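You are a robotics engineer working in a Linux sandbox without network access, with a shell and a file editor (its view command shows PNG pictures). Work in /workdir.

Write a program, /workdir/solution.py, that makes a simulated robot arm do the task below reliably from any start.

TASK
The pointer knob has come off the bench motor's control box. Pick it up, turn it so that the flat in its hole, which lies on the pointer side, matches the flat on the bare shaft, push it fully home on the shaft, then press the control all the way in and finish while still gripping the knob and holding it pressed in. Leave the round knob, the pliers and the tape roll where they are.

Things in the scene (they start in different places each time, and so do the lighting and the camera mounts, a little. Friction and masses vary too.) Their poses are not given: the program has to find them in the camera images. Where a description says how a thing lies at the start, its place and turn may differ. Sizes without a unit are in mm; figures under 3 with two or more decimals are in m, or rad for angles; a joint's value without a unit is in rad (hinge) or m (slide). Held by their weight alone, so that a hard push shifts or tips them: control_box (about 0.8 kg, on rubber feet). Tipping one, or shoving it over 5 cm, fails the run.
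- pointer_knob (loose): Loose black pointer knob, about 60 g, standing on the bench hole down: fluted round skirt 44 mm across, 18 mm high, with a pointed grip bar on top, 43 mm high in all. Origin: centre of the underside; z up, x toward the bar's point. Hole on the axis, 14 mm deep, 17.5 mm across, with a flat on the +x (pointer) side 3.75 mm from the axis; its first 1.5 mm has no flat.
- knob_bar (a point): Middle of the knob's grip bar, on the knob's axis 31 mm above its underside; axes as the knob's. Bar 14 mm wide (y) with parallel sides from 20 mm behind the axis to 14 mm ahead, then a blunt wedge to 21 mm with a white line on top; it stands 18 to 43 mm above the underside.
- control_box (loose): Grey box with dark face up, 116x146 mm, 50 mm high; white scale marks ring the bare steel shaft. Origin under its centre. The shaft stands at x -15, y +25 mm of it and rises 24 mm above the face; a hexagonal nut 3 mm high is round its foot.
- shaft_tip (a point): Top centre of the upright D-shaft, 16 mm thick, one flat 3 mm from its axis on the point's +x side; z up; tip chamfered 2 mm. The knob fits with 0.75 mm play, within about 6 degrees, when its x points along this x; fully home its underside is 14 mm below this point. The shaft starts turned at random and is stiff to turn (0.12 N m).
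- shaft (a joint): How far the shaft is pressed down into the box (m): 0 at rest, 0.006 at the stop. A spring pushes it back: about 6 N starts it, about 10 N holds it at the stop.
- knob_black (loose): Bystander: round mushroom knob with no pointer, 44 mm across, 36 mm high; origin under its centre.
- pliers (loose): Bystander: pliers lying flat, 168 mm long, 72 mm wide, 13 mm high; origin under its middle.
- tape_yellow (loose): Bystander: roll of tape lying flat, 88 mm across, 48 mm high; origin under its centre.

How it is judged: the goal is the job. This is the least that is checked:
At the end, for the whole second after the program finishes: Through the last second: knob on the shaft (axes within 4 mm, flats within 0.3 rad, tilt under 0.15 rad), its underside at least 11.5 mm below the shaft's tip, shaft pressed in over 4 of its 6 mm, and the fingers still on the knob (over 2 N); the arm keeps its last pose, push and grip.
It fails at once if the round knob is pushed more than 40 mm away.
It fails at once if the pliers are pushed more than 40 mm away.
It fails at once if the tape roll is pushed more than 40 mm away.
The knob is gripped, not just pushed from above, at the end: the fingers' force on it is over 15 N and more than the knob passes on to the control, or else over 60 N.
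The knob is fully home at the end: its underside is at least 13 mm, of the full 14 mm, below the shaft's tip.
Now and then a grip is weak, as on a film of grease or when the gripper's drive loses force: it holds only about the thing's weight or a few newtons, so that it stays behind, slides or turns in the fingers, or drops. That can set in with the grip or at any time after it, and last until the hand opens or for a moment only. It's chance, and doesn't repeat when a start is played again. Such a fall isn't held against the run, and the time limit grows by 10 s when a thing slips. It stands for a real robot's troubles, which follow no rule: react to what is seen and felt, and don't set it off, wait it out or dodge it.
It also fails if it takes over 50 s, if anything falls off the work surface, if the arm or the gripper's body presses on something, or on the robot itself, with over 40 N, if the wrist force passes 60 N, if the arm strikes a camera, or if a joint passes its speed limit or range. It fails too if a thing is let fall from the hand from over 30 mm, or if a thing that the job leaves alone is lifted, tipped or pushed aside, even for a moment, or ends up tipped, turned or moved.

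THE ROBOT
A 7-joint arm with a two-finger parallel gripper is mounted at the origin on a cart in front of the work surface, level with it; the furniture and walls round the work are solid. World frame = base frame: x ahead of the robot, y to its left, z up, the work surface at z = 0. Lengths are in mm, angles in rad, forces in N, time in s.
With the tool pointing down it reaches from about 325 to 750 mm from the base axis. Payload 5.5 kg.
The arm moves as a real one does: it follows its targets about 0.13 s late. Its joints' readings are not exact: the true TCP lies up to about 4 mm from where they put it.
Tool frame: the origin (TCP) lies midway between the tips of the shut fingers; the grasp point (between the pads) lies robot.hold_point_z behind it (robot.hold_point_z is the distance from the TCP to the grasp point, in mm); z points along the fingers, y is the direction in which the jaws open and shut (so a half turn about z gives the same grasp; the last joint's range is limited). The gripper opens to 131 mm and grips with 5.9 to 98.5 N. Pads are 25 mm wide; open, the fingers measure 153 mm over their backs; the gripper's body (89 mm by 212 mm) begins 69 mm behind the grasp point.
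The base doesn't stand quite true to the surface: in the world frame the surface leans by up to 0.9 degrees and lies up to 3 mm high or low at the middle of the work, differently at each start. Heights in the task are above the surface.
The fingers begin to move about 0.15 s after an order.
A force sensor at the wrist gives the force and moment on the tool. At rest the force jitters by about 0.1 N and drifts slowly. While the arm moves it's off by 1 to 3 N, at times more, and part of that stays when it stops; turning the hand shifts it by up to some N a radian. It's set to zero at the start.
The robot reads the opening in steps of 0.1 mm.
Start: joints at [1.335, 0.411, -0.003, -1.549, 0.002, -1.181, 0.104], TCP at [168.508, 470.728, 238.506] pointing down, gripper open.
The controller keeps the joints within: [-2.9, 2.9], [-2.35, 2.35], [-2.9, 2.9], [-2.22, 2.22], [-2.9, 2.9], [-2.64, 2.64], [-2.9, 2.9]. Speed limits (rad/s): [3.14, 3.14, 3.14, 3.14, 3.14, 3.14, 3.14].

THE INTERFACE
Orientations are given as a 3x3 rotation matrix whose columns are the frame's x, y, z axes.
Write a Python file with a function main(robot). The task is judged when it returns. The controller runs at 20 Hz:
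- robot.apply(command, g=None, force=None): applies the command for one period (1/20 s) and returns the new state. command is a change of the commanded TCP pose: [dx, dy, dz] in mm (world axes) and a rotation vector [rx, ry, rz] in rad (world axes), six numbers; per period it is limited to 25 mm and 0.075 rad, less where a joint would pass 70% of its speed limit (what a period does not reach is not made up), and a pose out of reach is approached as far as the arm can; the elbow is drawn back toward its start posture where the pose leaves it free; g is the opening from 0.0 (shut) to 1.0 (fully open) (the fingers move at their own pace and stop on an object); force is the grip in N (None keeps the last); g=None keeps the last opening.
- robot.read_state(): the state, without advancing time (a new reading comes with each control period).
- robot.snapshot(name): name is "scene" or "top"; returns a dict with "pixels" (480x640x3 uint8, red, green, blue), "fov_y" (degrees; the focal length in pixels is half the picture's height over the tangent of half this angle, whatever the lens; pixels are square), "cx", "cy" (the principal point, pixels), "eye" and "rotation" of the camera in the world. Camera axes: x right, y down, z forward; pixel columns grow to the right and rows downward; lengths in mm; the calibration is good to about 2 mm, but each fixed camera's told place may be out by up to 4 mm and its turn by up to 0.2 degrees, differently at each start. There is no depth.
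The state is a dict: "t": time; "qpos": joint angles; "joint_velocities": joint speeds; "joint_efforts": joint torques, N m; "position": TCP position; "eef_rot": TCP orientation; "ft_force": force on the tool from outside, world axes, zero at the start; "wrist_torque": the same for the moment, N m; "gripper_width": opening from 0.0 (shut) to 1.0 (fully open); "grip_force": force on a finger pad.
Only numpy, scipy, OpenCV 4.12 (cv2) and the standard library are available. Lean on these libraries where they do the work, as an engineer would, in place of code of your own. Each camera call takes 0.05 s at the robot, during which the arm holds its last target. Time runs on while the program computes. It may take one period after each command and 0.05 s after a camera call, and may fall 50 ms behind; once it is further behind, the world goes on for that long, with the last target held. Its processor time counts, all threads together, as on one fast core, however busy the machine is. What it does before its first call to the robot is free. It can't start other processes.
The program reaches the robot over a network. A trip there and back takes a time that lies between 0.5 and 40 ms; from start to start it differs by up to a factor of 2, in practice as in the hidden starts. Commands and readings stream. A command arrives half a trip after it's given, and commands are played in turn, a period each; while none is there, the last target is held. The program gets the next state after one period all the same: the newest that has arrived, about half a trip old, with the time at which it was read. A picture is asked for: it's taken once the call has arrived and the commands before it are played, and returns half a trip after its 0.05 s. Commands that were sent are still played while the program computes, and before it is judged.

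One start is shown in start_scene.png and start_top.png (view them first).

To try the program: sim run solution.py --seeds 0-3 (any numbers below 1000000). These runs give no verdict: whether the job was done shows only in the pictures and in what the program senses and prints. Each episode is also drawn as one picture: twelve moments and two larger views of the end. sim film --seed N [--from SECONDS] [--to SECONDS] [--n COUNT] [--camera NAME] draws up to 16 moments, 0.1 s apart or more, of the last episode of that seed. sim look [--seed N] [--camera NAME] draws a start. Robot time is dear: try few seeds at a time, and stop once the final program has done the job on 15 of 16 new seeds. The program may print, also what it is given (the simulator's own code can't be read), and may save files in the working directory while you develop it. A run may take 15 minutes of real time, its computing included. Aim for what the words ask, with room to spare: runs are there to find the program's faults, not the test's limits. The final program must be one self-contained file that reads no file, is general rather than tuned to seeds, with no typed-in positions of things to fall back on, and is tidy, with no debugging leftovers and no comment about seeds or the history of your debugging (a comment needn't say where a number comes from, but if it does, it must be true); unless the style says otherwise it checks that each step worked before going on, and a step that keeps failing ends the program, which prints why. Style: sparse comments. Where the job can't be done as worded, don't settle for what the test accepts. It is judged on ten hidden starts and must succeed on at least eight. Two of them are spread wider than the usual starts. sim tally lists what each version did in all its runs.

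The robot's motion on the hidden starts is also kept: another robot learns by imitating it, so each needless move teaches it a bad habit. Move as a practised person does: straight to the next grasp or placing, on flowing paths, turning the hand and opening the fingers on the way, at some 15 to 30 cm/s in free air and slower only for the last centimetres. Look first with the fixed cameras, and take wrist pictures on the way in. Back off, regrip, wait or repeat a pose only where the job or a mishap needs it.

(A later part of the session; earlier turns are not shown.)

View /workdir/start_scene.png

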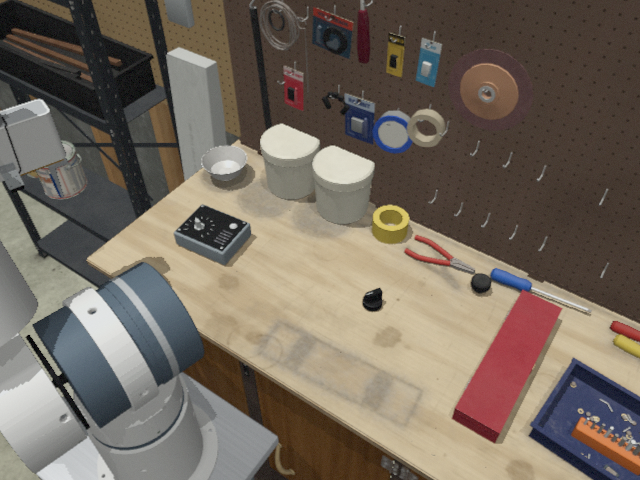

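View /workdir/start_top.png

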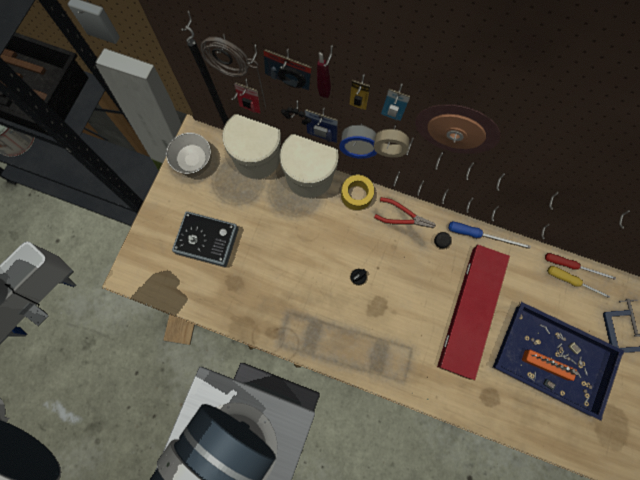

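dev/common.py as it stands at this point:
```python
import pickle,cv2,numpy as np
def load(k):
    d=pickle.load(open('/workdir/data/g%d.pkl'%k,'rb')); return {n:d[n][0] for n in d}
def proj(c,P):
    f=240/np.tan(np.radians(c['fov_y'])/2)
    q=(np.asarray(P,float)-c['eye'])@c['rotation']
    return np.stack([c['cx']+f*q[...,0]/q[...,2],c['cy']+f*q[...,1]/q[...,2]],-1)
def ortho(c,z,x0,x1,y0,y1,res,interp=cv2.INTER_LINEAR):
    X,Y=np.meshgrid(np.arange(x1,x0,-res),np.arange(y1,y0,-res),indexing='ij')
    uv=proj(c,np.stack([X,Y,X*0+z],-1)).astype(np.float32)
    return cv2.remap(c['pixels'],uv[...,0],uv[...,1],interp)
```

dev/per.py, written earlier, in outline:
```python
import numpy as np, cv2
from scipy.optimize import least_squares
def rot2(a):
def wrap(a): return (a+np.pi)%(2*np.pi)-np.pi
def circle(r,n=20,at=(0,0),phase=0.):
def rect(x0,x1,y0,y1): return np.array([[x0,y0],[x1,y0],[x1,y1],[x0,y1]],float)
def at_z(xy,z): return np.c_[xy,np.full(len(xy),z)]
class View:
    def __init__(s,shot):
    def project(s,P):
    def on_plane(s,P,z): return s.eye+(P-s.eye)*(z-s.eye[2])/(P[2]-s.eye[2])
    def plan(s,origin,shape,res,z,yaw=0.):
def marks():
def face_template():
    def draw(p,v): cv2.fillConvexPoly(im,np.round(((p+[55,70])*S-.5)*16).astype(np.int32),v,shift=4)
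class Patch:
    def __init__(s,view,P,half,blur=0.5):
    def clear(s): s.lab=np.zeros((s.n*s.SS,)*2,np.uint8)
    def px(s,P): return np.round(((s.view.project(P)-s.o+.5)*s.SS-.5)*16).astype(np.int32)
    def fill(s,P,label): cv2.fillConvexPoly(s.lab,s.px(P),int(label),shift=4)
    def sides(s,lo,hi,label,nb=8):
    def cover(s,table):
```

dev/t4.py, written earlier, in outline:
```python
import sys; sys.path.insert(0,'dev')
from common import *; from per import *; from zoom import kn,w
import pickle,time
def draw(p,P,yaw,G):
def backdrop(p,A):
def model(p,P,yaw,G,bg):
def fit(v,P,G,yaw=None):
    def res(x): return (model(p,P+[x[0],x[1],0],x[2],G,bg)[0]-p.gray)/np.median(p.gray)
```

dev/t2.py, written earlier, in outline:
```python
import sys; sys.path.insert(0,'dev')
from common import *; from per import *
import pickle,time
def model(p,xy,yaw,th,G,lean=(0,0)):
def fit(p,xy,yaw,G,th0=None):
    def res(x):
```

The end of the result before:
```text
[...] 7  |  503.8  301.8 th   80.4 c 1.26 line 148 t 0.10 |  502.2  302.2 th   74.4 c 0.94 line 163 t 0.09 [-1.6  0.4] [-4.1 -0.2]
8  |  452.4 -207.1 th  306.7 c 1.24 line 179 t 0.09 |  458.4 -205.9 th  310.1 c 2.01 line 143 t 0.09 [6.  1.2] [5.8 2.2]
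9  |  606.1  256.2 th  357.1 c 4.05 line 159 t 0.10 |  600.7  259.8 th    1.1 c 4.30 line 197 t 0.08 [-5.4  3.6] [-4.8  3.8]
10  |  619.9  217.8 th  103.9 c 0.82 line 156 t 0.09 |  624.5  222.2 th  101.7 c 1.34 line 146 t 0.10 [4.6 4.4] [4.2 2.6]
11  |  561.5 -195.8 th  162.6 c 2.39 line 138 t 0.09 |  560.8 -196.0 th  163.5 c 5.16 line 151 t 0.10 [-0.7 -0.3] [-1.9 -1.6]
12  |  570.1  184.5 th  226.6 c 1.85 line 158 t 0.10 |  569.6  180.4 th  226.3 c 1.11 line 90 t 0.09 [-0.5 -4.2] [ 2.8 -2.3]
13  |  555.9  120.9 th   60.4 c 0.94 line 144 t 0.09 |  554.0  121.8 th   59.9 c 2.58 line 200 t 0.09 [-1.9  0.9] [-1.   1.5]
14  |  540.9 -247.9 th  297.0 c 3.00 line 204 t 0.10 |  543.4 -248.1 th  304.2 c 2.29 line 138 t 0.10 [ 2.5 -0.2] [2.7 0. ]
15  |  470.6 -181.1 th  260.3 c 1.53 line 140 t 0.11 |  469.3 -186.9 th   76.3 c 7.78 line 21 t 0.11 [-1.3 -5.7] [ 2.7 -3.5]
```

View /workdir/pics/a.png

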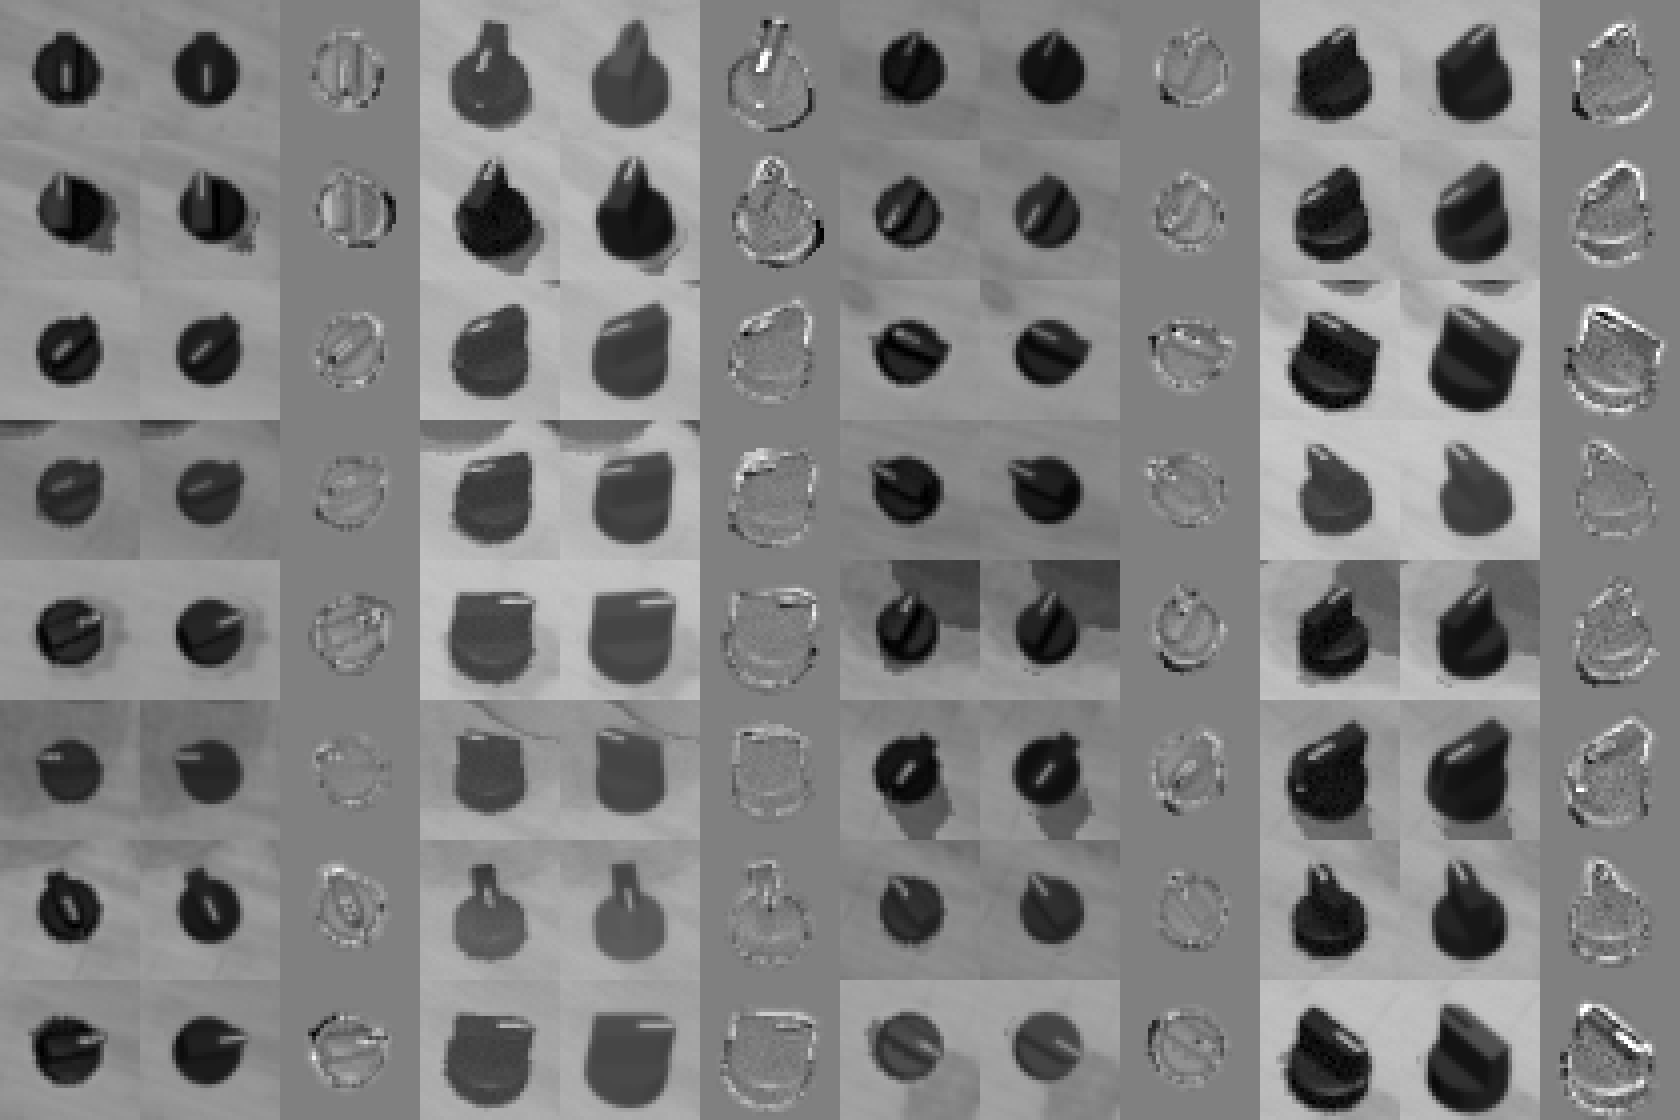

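```bash
cd /workdir; cat > dev/t5.py <<'E'
import sys; sys.path.insert(0,'dev')
from common import *; from per import *; import t4
from t4 import T,NB,backdrop
import pickle
G=dict(r=21.5,rt=20,zs=15,tail=-20,hw=7,tip=21,tw=1.5,l0=2,l1=20,lw=1.3,blur=.5,top=43,ix=1.,iy=1.,zb=40,ip=1.,sh=14)
def draw(p,P,yaw,G):
    p.clear(); p.blur=G['blur']; R=rot2(yaw).T
    at=lambda xy,z: at_z(xy@R,z)+P
    p.sides(at(circle(G['r']),0),at(circle(G['r']),G['zs']),4,NB)
    p.sides(at(circle(G['r']),G['zs']),at(circle(G['rt']),18),4,NB); p.fill(at(circle(G['rt']),18),1)
    f=lambda ta,hw,tip,tw:np.array([[ta,-hw],[G['sh'],-hw],[tip,-tw],[tip,tw],[G['sh'],hw],[ta,hw]])
    b=f(G['tail'],G['hw'],G['tip'],G['tw']); e=f(G['tail']+G['ix'],G['hw']-G['iy'],G['tip']-G['ip'],G['tw'])
    p.sides(at(b,18),at(b,G['zb']),4,NB);p.sides(at(b,G['zb']),at(e,G['top']),4,NB); p.fill(at(e,G['top']),2); p.fill(at(rect(G['l0'],G['l1'],-G['lw'],G['lw']),G['top']),3)
    return p.cover(T)
t4.draw=draw
K=pickle.load(open('data/knob.pkl','rb'))
items=[]
for k in range(16):
    d=load(k)
    for n in d:
        P=K[k,n][0]; items.append([Patch(View(d[n]),P+[0,0,20],17),np.r_[P[:2],K[k,'top'][1]],None,k,n])
def res(it,x,G): p=it[0]; return (t4.model(p,np.r_[x[:2],0],x[2],G,it[2])[0]-p.gray)/np.median(p.gray)
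keys=[k for k in G]
for rep in range(7):
    H=0;g=0;tot=0
    for it in items:
        it[2]=backdrop(it[0],draw(it[0],np.r_[it[1][:2],0],it[1][2],G))
        for i in range(3):
            J=np.stack([(res(it,it[1]+d,G)-res(it,it[1]-d,G))/(2*d.sum()) for d in np.diag([.4,.4,.04])],1)
            r=res(it,it[1],G); it[1]=it[1]-np.linalg.lstsq(J,r,rcond=None)[0]
        r=res(it,it[1],G); tot+=r@r
        Jg=np.stack([(res(it,it[1],{**G,k:G[k]+h})-res(it,it[1],{**G,k:G[k]-h}))/(2*h) for k in keys for h in [.05 if k=='blur' else .4]],1)
        Jg-=J@np.linalg.lstsq(J,Jg,rcond=None)[0]; H=H+Jg.T@Jg; g=g+Jg.T@r
    st=np.linalg.solve(H+.3*np.eye(len(keys)),g)
    for k,s in zip(keys,st): G[k]-=s
    print(round(tot,1),{k:round(float(v),2) for k,v in G.items()})
B=pickle.load(open('data/box.pkl','rb'))
for a,b in zip(items[::2],items[1::2]): k=a[3]; print(k,np.degrees([a[1][2],b[1][2]]).round(1),(a[1]-b[1])[:2].round(1),(B[k,'scene'][0]-B[k,'top'][0]).round(1))
E
cat > dev/t6.py <<'E'
import sys; sys.path.insert(0,'dev')
from common import *; from per import *; import t2
import pickle
G=dict(t2.G); del G['mw'],G['du'],G['dv']
B=t2.B; items=[]
for k in range(16):
    d=load(k)
    p=Patch(View(d['scene']),np.r_[B[k,'scene'][0],60],9); th=t2.fit(p,*B[k,'scene'],G)[0][2]
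    for n in d:
        xy,yaw=B[k,n]; p=Patch(View(d[n]),np.r_[xy,60],9)
        a,b=p.view.project(np.r_[xy,52])-p.o,p.view.project(np.r_[xy,72])-p.o
        m=np.zeros((p.n,p.n),np.uint8); cv2.circle(m,tuple(a.round().astype(int).tolist()),7,1,-1);cv2.circle(m,tuple(b.round().astype(int).tolist()),5,1,-1)
        p.gray=np.where(m.ravel()>0,p.gray,np.minimum(p.gray,np.percentile(p.gray,75)))
        items.append([p,np.r_[0,0,th],xy,yaw,k,n,m.ravel()])
def res(it,x,G):
    m,c=t2.model(it[0],it[2]+x[:2],it[3],x[2],G); return (m-it[0].gray)/(it[0].gray.max()-np.median(it[0].gray))*it[6]
keys=list(G)
for rep in range(6):
    H=0;g=0;tot=0
    for it in items:
        for i in range(3):
            J=np.stack([(res(it,it[1]+d,G)-res(it,it[1]-d,G))/(2*d.sum()) for d in np.diag([.4,.4,.15])],1)
            r=res(it,it[1],G); it[1]=it[1]-np.linalg.lstsq(J,r,rcond=None)[0]
        r=res(it,it[1],G); tot+=r@r
        Jg=np.stack([(res(it,it[1],{**G,k:G[k]+h})-res(it,it[1],{**G,k:G[k]-h}))/(2*h) for k in keys for h in [.05 if k=='blur' else .3]],1)
        Jg-=J@np.linalg.lstsq(J,Jg,rcond=None)[0]; H=H+Jg.T@Jg; g=g+Jg.T@r
    st=np.linalg.solve(H+.3*np.eye(len(keys)),g)
    for k,s in zip(keys,st): G[k]-=s
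    print(round(tot,1),{k:round(float(v),2) for k,v in G.items()})
for a,b in zip(items[::2],items[1::2]): print(a[4],np.degrees(wrap(np.array([a[1][2],b[1][2]]))).round(1),a[1][:2].round(2),b[1][:2].round(2))
E
export OMP_NUM_THREADS=1 OPENBLAS_NUM_THREADS=1; python3 dev/t5.py > dev/o5 & python3 dev/t6.py; wait; cat dev/o5
```

```text
49.4 {'nut': 13.22, 'nz': 2.36, 'r': 7.9, 'flat': 2.87, 'cf': 1.95, 'cr': 1.48, 'blur': 0.6, 'tip': 23.87, 'cw': 0.54}
32.3 {'nut': 13.01, 'nz': 2.15, 'r': 7.98, 'flat': 2.7, 'cf': 1.69, 'cr': 1.38, 'blur': 0.58, 'tip': 23.83, 'cw': 0.49}
31.2 {'nut': 12.99, 'nz': 1.92, 'r': 8.02, 'flat': 2.68, 'cf': 1.6, 'cr': 1.33, 'blur': 0.59, 'tip': 23.57, 'cw': 0.45}
30.9 {'nut': 12.99, 'nz': 1.81, 'r': 8.03, 'flat': 2.69, 'cf': 1.57, 'cr': 1.35, 'blur': 0.59, 'tip': 23.43, 'cw': 0.43}
30.9 {'nut': 12.99, 'nz': 1.61, 'r': 8.05, 'flat': 2.67, 'cf': 1.52, 'cr': 1.31, 'blur': 0.59, 'tip': 23.24, 'cw': 0.41}
30.8 {'nut': 12.98, 'nz': 1.66, 'r': 8.07, 'flat': 2.67, 'cf': 1.47, 'cr': 1.25, 'blur': 0.59, 'tip': 23.22, 'cw': 0.37}
0 [ 3.1 -9. ] [0.06 0.66] [-0.34  0.09]
1 [-12.3 -80.2] [ 0.06 -0.52] [-0.11 -0.49]
2 [21.5  9.2] [-0.02  0.17] [-0.48  0.21]
3 [-22.4 -15.3] [-0.26 -0.25] [-0.45  0.01]
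4 [-10.9 -19.6] [-0.4   0.14] [-0.2 -0.1]
5 [16.8 22.4] [-0.16  0.21] [-0.1  -0.06]
6 [-28.7 -31.3] [-0.05  0.47] [-0.11  0.09]
7 [-13.6 -19.2] [-0.12 -0.22] [-0.54 -0.06]
8 [7. 3.] [-0.05  0.14] [-0.4   0.03]
9 [-1.3 50.9] [0.13 0.32] [ 0.05 -0.13]
10 [23.5 20.5] [-0.13  0.09] [-0.45 -0.21]
11 [-20.2 -22.5] [-0.04 -0.13] [-0.03  0.05]
12 [ 9.  13.8] [-0.47  0.33] [-0.38  0.19]
13 [17.7 18.7] [0.   0.33] [-0.43 -0.02]
14 [35.3 35.9] [-0.62 -0.17] [-0.58 -0.3 ]
15 [ 9.6 16.3] [-0.21  0.02] [-0.23  0.08]
78.6 {'r': 21.52, 'rt': 20.21, 'zs': 14.99, 'tail': -19.3, 'hw': 6.51, 'tip': 20.31, 'tw': 1.21, 'l0': 1.84, 'l1': 19.04, 'lw': 1.34, 'blur': 0.61, 'top': 42.66, 'ix': 1.02, 'iy': 0.89, 'zb': 40.52, 'ip': 0.82, 'sh': 14.01}
62.8 {'r': 21.57, 'rt': 20.32, 'zs': 14.78, 'tail': -19.01, 'hw': 6.38, 'tip': 19.94, 'tw': 1.23, 'l0': 1.88, 'l1': 18.4, 'lw': 1.32, 'blur': 0.61, 'top': 42.55, 'ix': 0.96, 'iy': 0.85, 'zb': 41.12, 'ip': 0.89, 'sh': 14.05}
61.1 {'r': 21.59, 'rt': 20.38, 'zs': 14.67, 'tail': -18.92, 'hw': 6.32, 'tip': 19.78, 'tw': 1.27, 'l0': 1.9, 'l1': 18.18, 'lw': 1.35, 'blur': 0.61, 'top': 42.47, 'ix': 0.77, 'iy': 0.8, 'zb': 41.44, 'ip': 0.98, 'sh': 13.98}
60.6 {'r': 21.58, 'rt': 20.4, 'zs': 14.57, 'tail': -18.94, 'hw': 6.27, 'tip': 19.67, 'tw': 1.37, 'l0': 1.94, 'l1': 18.09, 'lw': 1.34, 'blur': 0.61, 'top': 42.47, 'ix': 0.85, 'iy': 0.74, 'zb': 41.59, 'ip': 1.01, 'sh': 13.88}
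60.4 {'r': 21.59, 'rt': 20.42, 'zs': 14.51, 'tail': -18.93, 'hw': 6.28, 'tip': 19.65, 'tw': 1.42, 'l0': 1.94, 'l1': 18.11, 'lw': 1.38, 'blur': 0.61, 'top': 42.44, 'ix': 0.95, 'iy': 0.79, 'zb': 41.57, 'ip': 1.01, 'sh': 13.82}
60.5 {'r': 21.6, 'rt': 20.43, 'zs': 14.43, 'tail': -18.89, 'hw': 6.28, 'tip': 19.6, 'tw': 1.5, 'l0': 1.95, 'l1': 18.11, 'lw': 1.38, 'blur': 0.61, 'top': 42.43, 'ix': 1.01, 'iy': 0.72, 'zb': 41.53, 'ip': 1.03, 'sh': 13.84}
60.6 {'r': 21.62, 'rt': 20.41, 'zs': 14.2, 'tail': -18.9, 'hw': 6.3, 'tip': 19.58, 'tw': 1.52, 'l0': 1.97, 'l1': 18.09, 'lw': 1.35, 'blur': 0.61, 'top': 42.39, 'ix': 1.0, 'iy': 0.78, 'zb': 41.48, 'ip': 1.05, 'sh': 13.82}
0 [200.7 201.1] [-2.8  1.8] [-1.   3.7]
1 [-5.4 -7.1] [ 5.2 -3. ] [ 5.5 -2.8]
2 [25.4 22.7] [-4.3  4.4] [-6.1  3.8]
3 [176.5 176.3] [-1.1  0.9] [-1.   2.3]
4 [152.6 152.6] [3.9 2.6] [2.5 3.5]
5 [84.3 85.1] [ 1.5 -0.7] [2.3 3.6]
6 [137.  137.8] [3.5 4. ] [5. 6.]
7 [76.3 79.2] [-1.   0.8] [-4.1 -0.2]
8 [307.9 308.7] [6.9 1.7] [5.8 2.2]
9 [-1.4 -2.1] [-5.   4.2] [-4.8  3.8]
10 [106.3 105.3] [5.  4.6] [4.2 2.6]
11 [161.8 162.6] [-0.6 -0.1] [-1.9 -1.6]
12 [227.6 227. ] [-0.  -3.9] [ 2.8 -2.3]
13 [59.8 60.6] [-1.8  1. ] [-1.   1.5]
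14 [301.6 296.5] [3.1 0.1] [2.7 0. ]
15 [259.1 260.4] [-1.  -6.1] [ 2.7 -3.5]
```

```bash
cd /workdir; cat > dev/exp1.py <<'E'
import numpy as np, pickle
from scipy.spatial.transform import Rotation as Rot
from scipy.interpolate import BPoly
def down(y): c,s=np.cos(y),np.sin(y); return np.array([[c,s,0],[s,-c,0],[0,0,-1.]])
def main(robot):
    s=robot.read_state(); log=[]; pics=[]
    C=dict(p=s['position'].copy(),R=s['eef_rot'].copy(),y=np.arctan2(s['eef_rot'][1,0],s['eef_rot'][0,0]),tag='')
    def step(p,y,g=None,f=None):
        R=down(y); s=robot.apply(np.r_[p-C['p'],Rot.from_matrix(R@C['R'].T).as_rotvec()],g,f)
        C.update(p=np.array(p,float),R=R,y=y); log.append((C['tag'],C['p'],y,s)); return s
    def go(pts,y,T,g=None):
        b=BPoly(np.array([C['p']]+pts,float)[:,None],[0,1]); y0=C['y']; n=int(T*20)
        for i in range(1,n+1):
            u=i/n; u=u**3*(10-15*u+6*u*u); step(b(u),y0+(y-y0)*u,g)
    def hold(n,g=None,f=None):
        for i in range(n): s=step(C['p'],C['y'],g,f)
        return s
    def snap(tag): pics.append((tag,{n:robot.snapshot(n) for n in('scene','top')},robot.read_state()))
    snap('start')
    K=np.array([501,-10,25.]); ky=np.radians(21); S=np.array([555.5,202.5,99.]); sy=np.radians(-2+21-201+360)
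    ky=np.radians(-69+90); sy=ky+np.radians(157); ky-=np.pi; sy-=np.pi
    ky+=np.pi; sy+=np.pi
    ky,sy=np.radians(-159+180),np.radians(-2-180+360)
    ky,sy=ky-np.pi,sy-np.pi
    ky,sy=np.radians(21),np.radians(178)
    C['tag']='reach'; go([[400,300,200],K+[0,0,150],K],ky,3.2,40/131); hold(6); snap('pre')
    C['tag']='grip'; hold(20,0,70); snap('grip')
    C['tag']='carry'; go([K+[0,0,130],S+[0,0,80],S+[0,0,50]],sy,3.6); hold(8); snap('h50')
    go([S+[0,0,30]],sy,.5); hold(6); snap('h30')
    go([S+[0,0,12]],sy,.5); s=hold(6); snap('h12')
    f0=s['ft_force']; C['tag']='down'
    for i in range(90):
        s=step(C['p']-[0,0,.5],sy)
        if (s['ft_force']-f0)[2]>14: break
    hold(10); snap('end')
    pickle.dump((log,pics),open('/workdir/data/e1.pkl','wb'))
E
sim run dev/exp1.py --seeds 0; python3 - <<'E'
import pickle,numpy as np,sys,cv2
sys.path.insert(0,'dev'); from common import *
np.set_printoptions(precision=2,suppress=True,linewidth=200)
log,pics=pickle.load(open('data/e1.pkl','rb'))
for i,(tag,p,y,s) in enumerate(log):
    if tag in('down','grip') or i%4==0:
        R=s['eef_rot']; print(tag,'%.3f'%s['t'],p,s['position']-p,'%.2f'%np.degrees(np.arctan2(R[1,0],R[0,0])-y),s['ft_force'],(s['wrist_torque']*1000).round(),'%.1f %.1f q7 %.2f'%(s['gripper_width']*131,s['grip_force'],s['qpos'][6]))
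t=[]
for n in('scene','top'):
  r=[]
  for tag,d,s in pics[1:]:
    u,v=np.round(proj(d[n],s['position'])).astype(int); r.append(cv2.resize(d[n]['pixels'][v-70:v+50,u-40:u+40],None,fx=4,fy=4,interpolation=cv2.INTER_CUBIC))
  t.append(np.hstack(r))
cv2.imwrite('pics/a.png',np.vstack(t)[...,::-1])
E
```

View /workdir/pics/a.png

```text
seed 0: ran (14.85 s)
  peaks (forces smoothed over 0.04 s; joint_speed as a share of its limit): {'wrist_N': 23.08, 'joint_speed': 0.32}
seed 0 drawn, picture: /workdir/pics/film_17_0.png
1 run
reach 0.192 [167.48 471.07 238.24] [0.01 0.06 0.07] -0.00 [0.06 0.06 0.01] [-3. -5.  1.] 131.0 0.0 q7 0.10
reach 0.392 [170.4  468.91 237.76] [-2.87  2.23  0.67] 0.20 [-0.1  -0.22  0.03] [-15.  -7.   4.] 121.5 0.0 q7 0.10
reach 0.592 [182.8  459.45 235.71] [-10.94  10.57   3.2 ] 0.91 [-1.72  1.1  -0.66] [55. 43.  3.] 76.6 0.0 q7 0.10
reach 0.792 [208.12 438.69 231.44] [-17.31  16.23   4.14] 1.55 [-1.05  1.17 -0.79] [39. 28.  3.] 41.6 0.0 q7 0.07
reach 0.992 [245.95 403.87 224.73] [-26.23  25.97   5.54] 2.23 [-0.47  1.17 -0.75] [45. 26. -4.] 40.1 0.0 q7 0.03
reach 1.192 [292.65 353.96 215.52] [-32.22  37.16   7.6 ] 2.99 [ 0.38  0.48 -0.2 ] [49. 18. -3.] 40.0 0.0 q7 -0.04
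reach 1.392 [342.69 290.84 203.49] [-34.15  46.87  10.35] 3.62 [ 0.17  2.13 -1.01] [34. 10.  6.] 40.0 0.0 q7 -0.14
reach 1.592 [390.27 219.89 187.96] [-30.98  53.08  16.33] 4.01 [-0.31  1.94  1.07] [16. -9. -4.] 40.0 0.0 q7 -0.25
reach 1.792 [430.68 149.25 168.15] [-25.34  52.01  19.42] 4.13 [-1.16  0.65 -0.87] [-17. -36.  -3.] 40.0 0.0 q7 -0.36
reach 1.992 [461.25  87.55 143.88] [-21.49  42.75  20.81] 3.94 [1.07 0.05 0.11] [-72.  -9.  -1.] 40.0 0.0 q7 -0.45
reach 2.192 [481.6   41.07 116.19] [-13.98  29.8   23.61] 3.44 [ 0.05 -0.53 -0.32] [-64. -56.  -1.] 40.0 0.0 q7 -0.50
reach 2.392 [493.22  11.7   87.62] [-8.23 13.89 24.76] 2.63 [ 0.48 -1.98 -0.89] [-88. -53. -10.] 40.0 0.0 q7 -0.52
reach 2.592 [498.65  -3.15  61.68] [-3.84  4.21 22.29] 2.15 [-0.02 -1.65  0.21] [-106.  -38.   -7.] 40.0 0.0 q7 -0.51
reach 2.792 [500.55  -8.64  41.81] [-0.17  2.19 15.37] 1.65 [ 1.53 -0.32 -1.41] [-37. -30.  -4.] 40.0 0.0 q7 -0.48
reach 2.992 [500.96  -9.89  29.92] [3.55 0.78 9.69] 1.00 [ 1.36 -1.67 -0.08] [-28. -73. -14.] 40.0 0.0 q7 -0.45
reach 3.192 [501.   -10.    25.43] [1.75 0.6  3.53] 0.26 [ 1.08 -1.39 -0.19] [-44. -40. -10.] 40.0 0.0 q7 -0.43
reach 3.392 [501. -10.  25.] [1.39 0.46 0.71] -0.09 [ 0.92 -0.94  0.31] [-45. -41.  -6.] 40.0 0.0 q7 -0.42
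reach 3.592 [501. -10.  25.] [ 0.33 -0.21 -0.99] -0.08 [ 0.69 -0.25 -0.09] [-23. -40.  -6.] 40.0 0.0 q7 -0.41
grip 3.842 [501. -10.  25.] [-0.19 -0.49 -1.58] -0.06 [ 1.19 -0.67 -0.11] [-33. -42. -10.] 40.0 0.0 q7 -0.41
grip 3.892 [501. -10.  25.] [ 0.23 -0.49 -1.09] -0.06 [ 1.16 -0.68 -0.49] [-34. -45. -17.] 40.0 0.0 q7 -0.41
grip 3.942 [501. -10.  25.] [ 0.49 -0.49 -0.7 ] -0.06 [ 0.74 -0.37 -0.53] [-36. -35. -10.] 40.0 0.0 q7 -0.41
grip 3.992 [501. -10.  25.] [ 0.66 -0.45 -0.42] -0.05 [ 0.89 -0.23  0.03] [-38. -33.  -4.] 38.3 0.0 q7 -0.41
grip 4.042 [501. -10.  25.] [ 0.75 -0.38 -0.23] -0.05 [ 0.93 -0.42  0.04] [-26. -30.  -8.] 30.4 0.0 q7 -0.40
grip 4.092 [501. -10.  25.] [ 0.83 -0.33 -0.09] -0.04 [ 0.87 -0.38 -0.14] [-17. -32.  -3.] 20.1 0.0 q7 -0.40
grip 4.142 [501. -10.  25.] [ 0.93 -0.34  0.05] -0.05 [ 1.02 -0.95 -0.95] [-12. -68. -18.] 13.7 70.0 q7 -0.40
grip 4.192 [501. -10.  25.] [ 0.91 -0.34  0.06] -0.05 [ 0.92 -0.62 -0.88] [-30. -41. -12.] 13.7 70.0 q7 -0.40
grip 4.242 [501. -10.  25.] [ 0.87 -0.34  0.08] -0.05 [ 0.85 -0.45 -0.59] [-16. -37.  -9.] 13.7 70.0 q7 -0.40
grip 4.292 [501. -10.  25.] [ 0.91 -0.36  0.12] -0.05 [ 0.86 -0.35 -0.94] [-27. -40. -15.] 13.7 70.0 q7 -0.40
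grip 4.342 [501. -10.  25.] [ 0.95 -0.37  0.16] -0.05 [ 0.96 -0.47 -0.99] [-22. -38. -12.] 13.7 70.0 q7 -0.40
grip 4.392 [501. -10.  25.] [ 0.98 -0.38  0.19] -0.05 [ 0.95 -0.47 -0.97] [-26. -43. -14.] 13.7 70.0 q7 -0.39
grip 4.442 [501. -10.  25.] [ 1.   -0.38  0.21] -0.05 [ 1.08 -0.48 -0.95] [-24. -36.   0.] 13.7 70.0 q7 -0.39
grip 4.492 [501. -10.  25.] [ 1.01 -0.38  0.23] -0.05 [ 0.87 -0.33 -1.19] [-26. -38. -10.] 13.7 70.0 q7 -0.39
grip 4.542 [501. -10.  25.] [ 1.02 -0.38  0.24] -0.05 [ 0.89 -0.44 -0.98] [-24. -39. -13.] 13.7 70.0 q7 -0.39
grip 4.592 [501. -10.  25.] [ 1.03 -0.38  0.25] -0.05 [ 1.12 -0.39 -1.09] [-25. -39.  -4.] 13.7 70.0 q7 -0.39
grip 4.642 [501. -10.  25.] [ 1.04 -0.38  0.25] -0.05 [ 1.1  -0.56 -0.85] [-24. -40. -14.] 13.7 70.0 q7 -0.39
grip 4.692 [501. -10.  25.] [ 1.04 -0.38  0.26] -0.05 [ 0.88 -0.5  -0.97] [-23. -38.  -9.] 13.7 70.0 q7 -0.39
grip 4.742 [501. -10.  25.] [ 1.05 -0.38  0.26] -0.05 [ 0.86 -0.47 -0.92] [-32. -44.  -7.] 13.7 70.0 q7 -0.39
grip 4.792 [501. -10.  25.] [ 1.05 -0.37  0.26] -0.05 [ 0.92 -0.56 -0.94] [-24. -36.  -4.] 13.7 70.0 q7 -0.38
carry 5.092 [501.   -10.    25.26] [ 1.05 -0.38  0.  ] -0.15 [ 0.95 -0.41 -1.07] [-26. -36.  -4.] 13.7 70.0 q7 -0.38
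carry 5.292 [501.01  -9.96  28.06] [ 1.17 -0.38 -2.1 ] -1.02 [ 1.04 -0.92 -1.  ] [-25. -27.  -3.] 13.7 70.0 q7 -0.38
carry 5.492 [501.13  -9.51  35.67] [ 1.82 -0.79 -5.59] -2.48 [ 0.86 -1.19 -0.44] [-46. -38. -14.] 13.7 70.0 q7 -0.40
carry 5.692 [501.65  -7.46  48.85] [ 0.85 -2.09 -9.52] -4.31 [ 1.31 -0.64  0.05] [-48. -28.  -2.] 13.7 70.0 q7 -0.45
carry 5.892 [503.12  -1.73  66.9 ] [  0.07  -5.1  -12.9 ] -6.37 [ 0.92 -2.17  0.03] [-44. -30.  -5.] 13.7 70.0 q7 -0.53
carry 6.092 [506.14  10.05  87.9 ] [ -1.31  -9.91 -14.9 ] -8.34 [ 1.46  0.36 -1.09] [-37. -44.  -8.] 13.7 70.0 q7 -0.64
carry 6.292 [511.11  29.43 109.33] [ -6.32 -16.23 -16.38] -10.02 [-1.89 -2.07 -0.08] [-30.  55.   0.] 13.7 70.0 q7 -0.79
carry 6.492 [517.97  56.18 128.66] [ -7.47 -21.88 -14.63] -11.25 [-1.93 -0.13 -2.51] [-28.  13.  -2.] 13.7 70.0 q7 -0.96
carry 6.692 [526.12  87.96 143.95] [ -7.97 -27.78 -11.56] -12.17 [ 2.72 -0.15  0.29] [-25.  -0.   0.] 13.7 70.0 q7 -1.15
carry 6.892 [534.56 120.84 154.2 ] [ -7.75 -29.17  -7.88] -12.34 [-0.69 -0.76  1.64] [-4. 49.  5.] 13.7 70.0 q7 -1.34
carry 7.092 [542.17 150.52 159.44] [ -6.26 -26.72  -2.46] -11.86 [-2.05  0.65  0.56] [20. 52. -4.] 13.7 70.0 q7 -1.55
carry 7.292 [548.13 173.75 160.5 ] [ -3.91 -21.79   3.05] -10.83 [-2.61 -0.77 -1.39] [-15.  82.   3.] 13.7 70.0 q7 -1.75
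carry 7.492 [552.1  189.23 158.76] [ -2.44 -16.2    4.78] -9.35 [-1.98  0.15  0.78] [ 1. 75. -5.] 13.7 70.0 q7 -1.94
carry 7.692 [554.27 197.71 155.71] [ -1.07 -11.24   5.59] -7.52 [-2.8  -0.44 -0.24] [-24.  80. -12.] 13.7 70.0 q7 -2.11
carry 7.892 [555.19 201.3  152.65] [-0.25 -7.96  5.52] -5.52 [-1.23 -0.48 -0.2 ] [-40.  85.  -4.] 13.7 70.0 q7 -2.25
carry 8.092 [555.46 202.34 150.4 ] [-0.87 -5.52  4.89] -3.41 [-2.1  -1.13 -0.34] [-70.  86. -13.] 13.7 70.0 q7 -2.36
carry 8.292 [555.5  202.49 149.27] [-0.18 -3.22  4.39] -1.33 [-1.78 -1.87 -0.84] [-98. 129. -11.] 13.7 70.0 q7 -2.43
carry 8.492 [555.5 202.5 149. ] [ 0.73 -1.9   1.79] -0.35 [-1.94 -1.66 -0.53] [-68.  84.  -9.] 13.7 70.0 q7 -2.47
carry 8.692 [555.5 202.5 149. ] [ 0.77 -0.63  0.52] -0.02 [-2.06 -1.77 -0.76] [-78.  93.  -9.] 13.7 70.0 q7 -2.48
carry 8.892 [555.5 202.5 149. ] [ 0.89 -0.35  0.3 ] -0.01 [-2.03 -1.76 -0.72] [-76.  90. -14.] 13.7 70.0 q7 -2.49
carry 9.242 [555.5  202.5  145.74] [ 1.02 -0.28  3.42] -0.02 [-2.23 -1.82 -0.62] [-83. 110. -12.] 13.7 70.0 q7 -2.50
carry 9.442 [555.5  202.5  132.26] [ 2.37  0.07 10.64] -0.08 [-2.43 -1.35  0.43] [-77. 105.  -9.] 13.7 70.0 q7 -2.51
carry 9.642 [555.5 202.5 129. ] [1.97 0.24 2.09] -0.06 [-1.   -2.72 -1.01] [-93. 104. -13.] 13.7 70.0 q7 -2.52
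carry 9.842 [555.5 202.5 129. ] [-0.07 -0.72 -0.31] -0.01 [-1.78 -1.83 -0.23] [-81.  81. -15.] 13.7 70.0 q7 -2.52
carry 10.192 [555.5  202.5  126.06] [ 0.63 -0.49  2.92] -0.02 [-1.92 -1.4  -0.21] [-80. 102.  -8.] 13.7 70.0 q7 -2.53
carry 10.392 [555.5  202.5  113.94] [ 2.02 -0.04  9.47] -0.07 [-1.97 -1.38 -1.03] [-64.  93.  -7.] 13.7 70.0 q7 -2.54
carry 10.592 [555.5 202.5 111. ] [2.3  0.33 2.12] -0.06 [-1.81 -1.58 -0.81] [-82.  94. -11.] 13.7 70.0 q7 -2.54
carry 10.792 [555.5 202.5 111. ] [ 0.72 -0.43  0.16] -0.03 [-2.53 -2.23 -0.41] [-74.  86. -12.] 13.7 70.0 q7 -2.55
down 11.042 [555.5 202.5 110.5] [-0.19 -0.83  0.07] -0.02 [-1.73 -1.86 -0.68] [-76.  80. -12.] 13.7 70.0 q7 -2.55
down 11.092 [555.5 202.5 110. ] [ 0.24 -0.66  0.8 ] -0.02 [-1.78 -1.86 -0.83] [-65.  71.  -5.] 13.7 70.0 q7 -2.55
down 11.142 [555.5 202.5 109.5] [ 0.43 -0.62  1.29] -0.02 [-2.6  -1.94 -0.61] [-85. 108.  -9.] 13.7 70.0 q7 -2.55
down 11.192 [555.5 202.5 109. ] [ 0.66 -0.54  1.52] -0.04 [-2.33 -1.46 -0.98] [-77.  77.  -6.] 13.7 70.0 q7 -2.55
down 11.242 [555.5 202.5 108.5] [ 0.73 -0.56  1.56] -0.04 [-2.12 -1.6  -1.17] [-77. 104. -13.] 13.7 70.0 q7 -2.56
down 11.292 [555.5 202.5 108. ] [ 0.75 -0.58  1.54] -0.05 [-2.52 -2.03 -1.11] [-77.  98. -16.] 13.7 70.0 q7 -2.56
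down 11.342 [555.5 202.5 107.5] [ 0.77 -0.54  1.51] -0.05 [-2.35 -1.64 -1.2 ] [-80. 106. -12.] 13.7 70.0 q7 -2.56
down 11.392 [555.5 202.5 107. ] [ 0.8  -0.46  1.51] -0.04 [-2.3  -1.83 -0.86] [-74.  97. -16.] 13.7 70.0 q7 -2.56
down 11.442 [555.5 202.5 106.5] [ 0.84 -0.39  1.53] -0.04 [-2.15 -2.05 -1.53] [-70. 101. -18.] 13.7 70.0 q7 -2.56
down 11.492 [555.5 202.5 106. ] [ 0.88 -0.35  1.56] -0.04 [-2.27 -1.55 -1.47] [-71.  91. -12.] 13.7 70.0 q7 -2.56
down 11.542 [555.5 202.5 105.5] [ 0.91 -0.34  1.59] -0.04 [-2.04 -1.92 -1.3 ] [-74.  92.  -6.] 13.7 70.0 q7 -2.56
down 11.592 [555.5 202.5 105. ] [ 0.94 -0.34  1.61] -0.04 [-2.15 -1.42 -0.64] [-70.  88. -16.] 13.7 70.0 q7 -2.56
down 11.642 [555.5 202.5 104.5] [ 0.97 -0.34  1.63] -0.04 [-2.21 -1.92 -0.16] [-66.  95. -13.] 13.7 70.0 q7 -2.57
down 11.692 [555.5 202.5 104. ] [ 0.99 -0.33  1.64] -0.04 [-2.21 -1.99 -0.32] [-69.  97. -15.] 13.7 70.0 q7 -2.57
down 11.742 [555.5 202.5 103.5] [ 1.   -0.33  1.65] -0.04 [-1.68 -2.25 -0.75] [-79.  82. -15.] 13.7 70.0 q7 -2.57
down 11.792 [555.5 202.5 103. ] [ 1.01 -0.33  1.66] -0.04 [-1.84 -1.83 -1.01] [-74.  91.  -4.] 13.7 70.0 q7 -2.57
down 11.842 [555.5 202.5 102.5] [ 1.02 -0.33  1.66] -0.04 [-2.01 -2.01 -0.75] [-79.  77. -11.] 13.7 70.0 q7 -2.57
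down 11.892 [555.5 202.5 102. ] [ 1.03 -0.33  1.67] -0.04 [-1.39 -2.2  -1.2 ] [-73.  75. -15.] 13.7 70.0 q7 -2.57
down 11.942 [555.5 202.5 101.5] [ 1.03 -0.33  1.68] -0.04 [-1.28 -1.57 -0.86] [-73.  77. -12.] 13.7 70.0 q7 -2.57
down 11.992 [555.5 202.5 101. ] [ 1.04 -0.33  1.68] -0.04 [-1.55 -1.64 -0.82] [-75.  75. -14.] 13.7 70.0 q7 -2.57
down 12.042 [555.5 202.5 100.5] [ 1.04 -0.33  1.68] -0.04 [-1.83 -1.88 -0.97] [-77.  70.  -6.] 13.7 70.0 q7 -2.57
down 12.092 [555.5 202.5 100. ] [ 1.04 -0.33  1.68] -0.04 [-1.36 -1.6  -0.84] [-69.  88. -10.] 13.7 70.0 q7 -2.57
down 12.142 [555.5 202.5  99.5] [ 1.04 -0.33  1.68] -0.04 [-1.54 -1.81 -1.05] [-76.  74. -10.] 13.7 70.0 q7 -2.57
down 12.192 [555.5 202.5  99. ] [ 1.16 -0.31  1.91] -0.04 [-2.62 -1.64  4.07] [-45. 401. -14.] 13.7 70.0 q7 -2.58
down 12.242 [555.5 202.5  98.5] [ 1.24 -0.32  2.27] -0.04 [-3.21 -1.48  4.57] [-72. 522. -20.] 13.7 70.0 q7 -2.58
down 12.292 [555.5 202.5  98. ] [ 1.27 -0.31  2.25] -0.04 [-3.24 -1.44  4.55] [-68. 466. -20.] 13.7 70.0 q7 -2.58
down 12.342 [555.5 202.5  97.5] [ 1.28 -0.31  2.2 ] -0.05 [-3.18 -1.25  5.29] [-52. 497. -13.] 13.7 70.0 q7 -2.58
down 12.392 [555.5 202.5  97. ] [ 1.27 -0.3   2.16] -0.04 [-3.49 -1.27  5.56] [-79. 477. -17.] 13.7 70.0 q7 -2.58
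down 12.442 [555.5 202.5  96.5] [ 1.27 -0.3   2.14] -0.04 [-3.69 -1.08  6.13] [-42. 489. -19.] 13.7 70.0 q7 -2.58
down 12.492 [555.5 202.5  96. ] [ 1.28 -0.29  2.17] -0.04 [-3.41 -1.    6.57] [-51. 534. -18.] 13.7 70.0 q7 -2.58
down 12.542 [555.5 202.5  95.5] [ 1.29 -0.28  2.21] -0.04 [-3.27 -1.22  6.78] [-61. 546. -14.] 13.7 70.0 q7 -2.58
down 12.592 [555.5 202.5  95. ] [ 1.29 -0.29  2.24] -0.04 [-3.56 -1.11  6.93] [-49. 573. -11.] 13.7 70.0 q7 -2.58
down 12.642 [555.5 202.5  94.5] [ 1.3  -0.28  2.27] -0.04 [-3.67 -1.28  7.49] [-53. 606.  -9.] 13.7 70.0 q7 -2.58
down 12.692 [555.5 202.5  94. ] [ 1.31 -0.27  2.31] -0.04 [-3.78 -1.6   7.58] [-50. 629. -17.] 13.7 70.0 q7 -2.58
down 12.742 [555.5 202.5  93.5] [ 1.31 -0.27  2.34] -0.04 [-3.71 -1.56  8.26] [-47. 655. -20.] 13.7 70.0 q7 -2.58
down 12.792 [555.5 202.5  93. ] [ 1.32 -0.26  2.37] -0.04 [-3.81 -1.01  8.24] [-45. 677. -20.] 13.7 70.0 q7 -2.59
down 12.842 [555.5 202.5  92.5] [ 1.32 -0.25  2.4 ] -0.04 [-3.91 -1.32  8.83] [-46. 694. -16.] 13.7 70.0 q7 -2.59
down 12.892 [555.5 202.5  92. ] [ 1.43 -0.24  2.63] -0.04 [-4.81 -1.39 13.3 ] [ -30. 1035.  -11.] 13.7 70.0 q7 -2.59
down 12.942 [555.5 202.5  92. ] [ 1.49 -0.24  2.54] -0.04 [-5.65 -1.39 16.66] [ -16. 1273.  -18.] 13.7 70.0 q7 -2.59
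down 12.992 [555.5 202.5  92. ] [ 1.56 -0.22  2.42] -0.04 [-6.37 -1.49 20.13] [  -5. 1511.  -14.] 13.7 70.0 q7 -2.59
down 13.042 [555.5 202.5  92. ] [ 1.6  -0.22  2.38] -0.04 [-6.76 -1.3  21.47] [ -12. 1636.  -25.] 13.7 70.0 q7 -2.59
down 13.092 [555.5 202.5  92. ] [ 1.61 -0.21  2.36] -0.04 [-6.99 -1.23 21.61] [ -25. 1676.  -29.] 13.7 70.0 q7 -2.59
down 13.142 [555.5 202.5  92. ] [ 1.62 -0.21  2.35] -0.04 [-6.89 -1.38 21.84] [ -23. 1701.  -23.] 13.7 70.0 q7 -2.59
down 13.192 [555.5 202.5  92. ] [ 1.62 -0.21  2.35] -0.04 [-6.98 -1.28 21.81] [ -35. 1715.  -33.] 13.7 70.0 q7 -2.59
down 13.242 [555.5 202.5  92. ] [ 1.63 -0.2   2.35] -0.04 [-7.16 -1.42 21.97] [ -28. 1736.  -26.] 13.7 70.0 q7 -2.59
down 13.292 [555.5 202.5  92. ] [ 1.64 -0.2   2.35] -0.04 [-7.34 -1.4  21.95] [ -41. 1761.  -18.] 13.7 70.0 q7 -2.59
down 13.342 [555.5 202.5  92. ] [ 1.64 -0.2   2.34] -0.04 [-7.39 -1.38 22.1 ] [ -50. 1783.  -19.] 13.7 70.0 q7 -2.59
down 13.392 [555.5 202.5  92. ] [ 1.65 -0.2   2.34] -0.04 [-7.26 -1.53 22.23] [ -57. 1808.  -16.] 13.7 70.0 q7 -2.59
```

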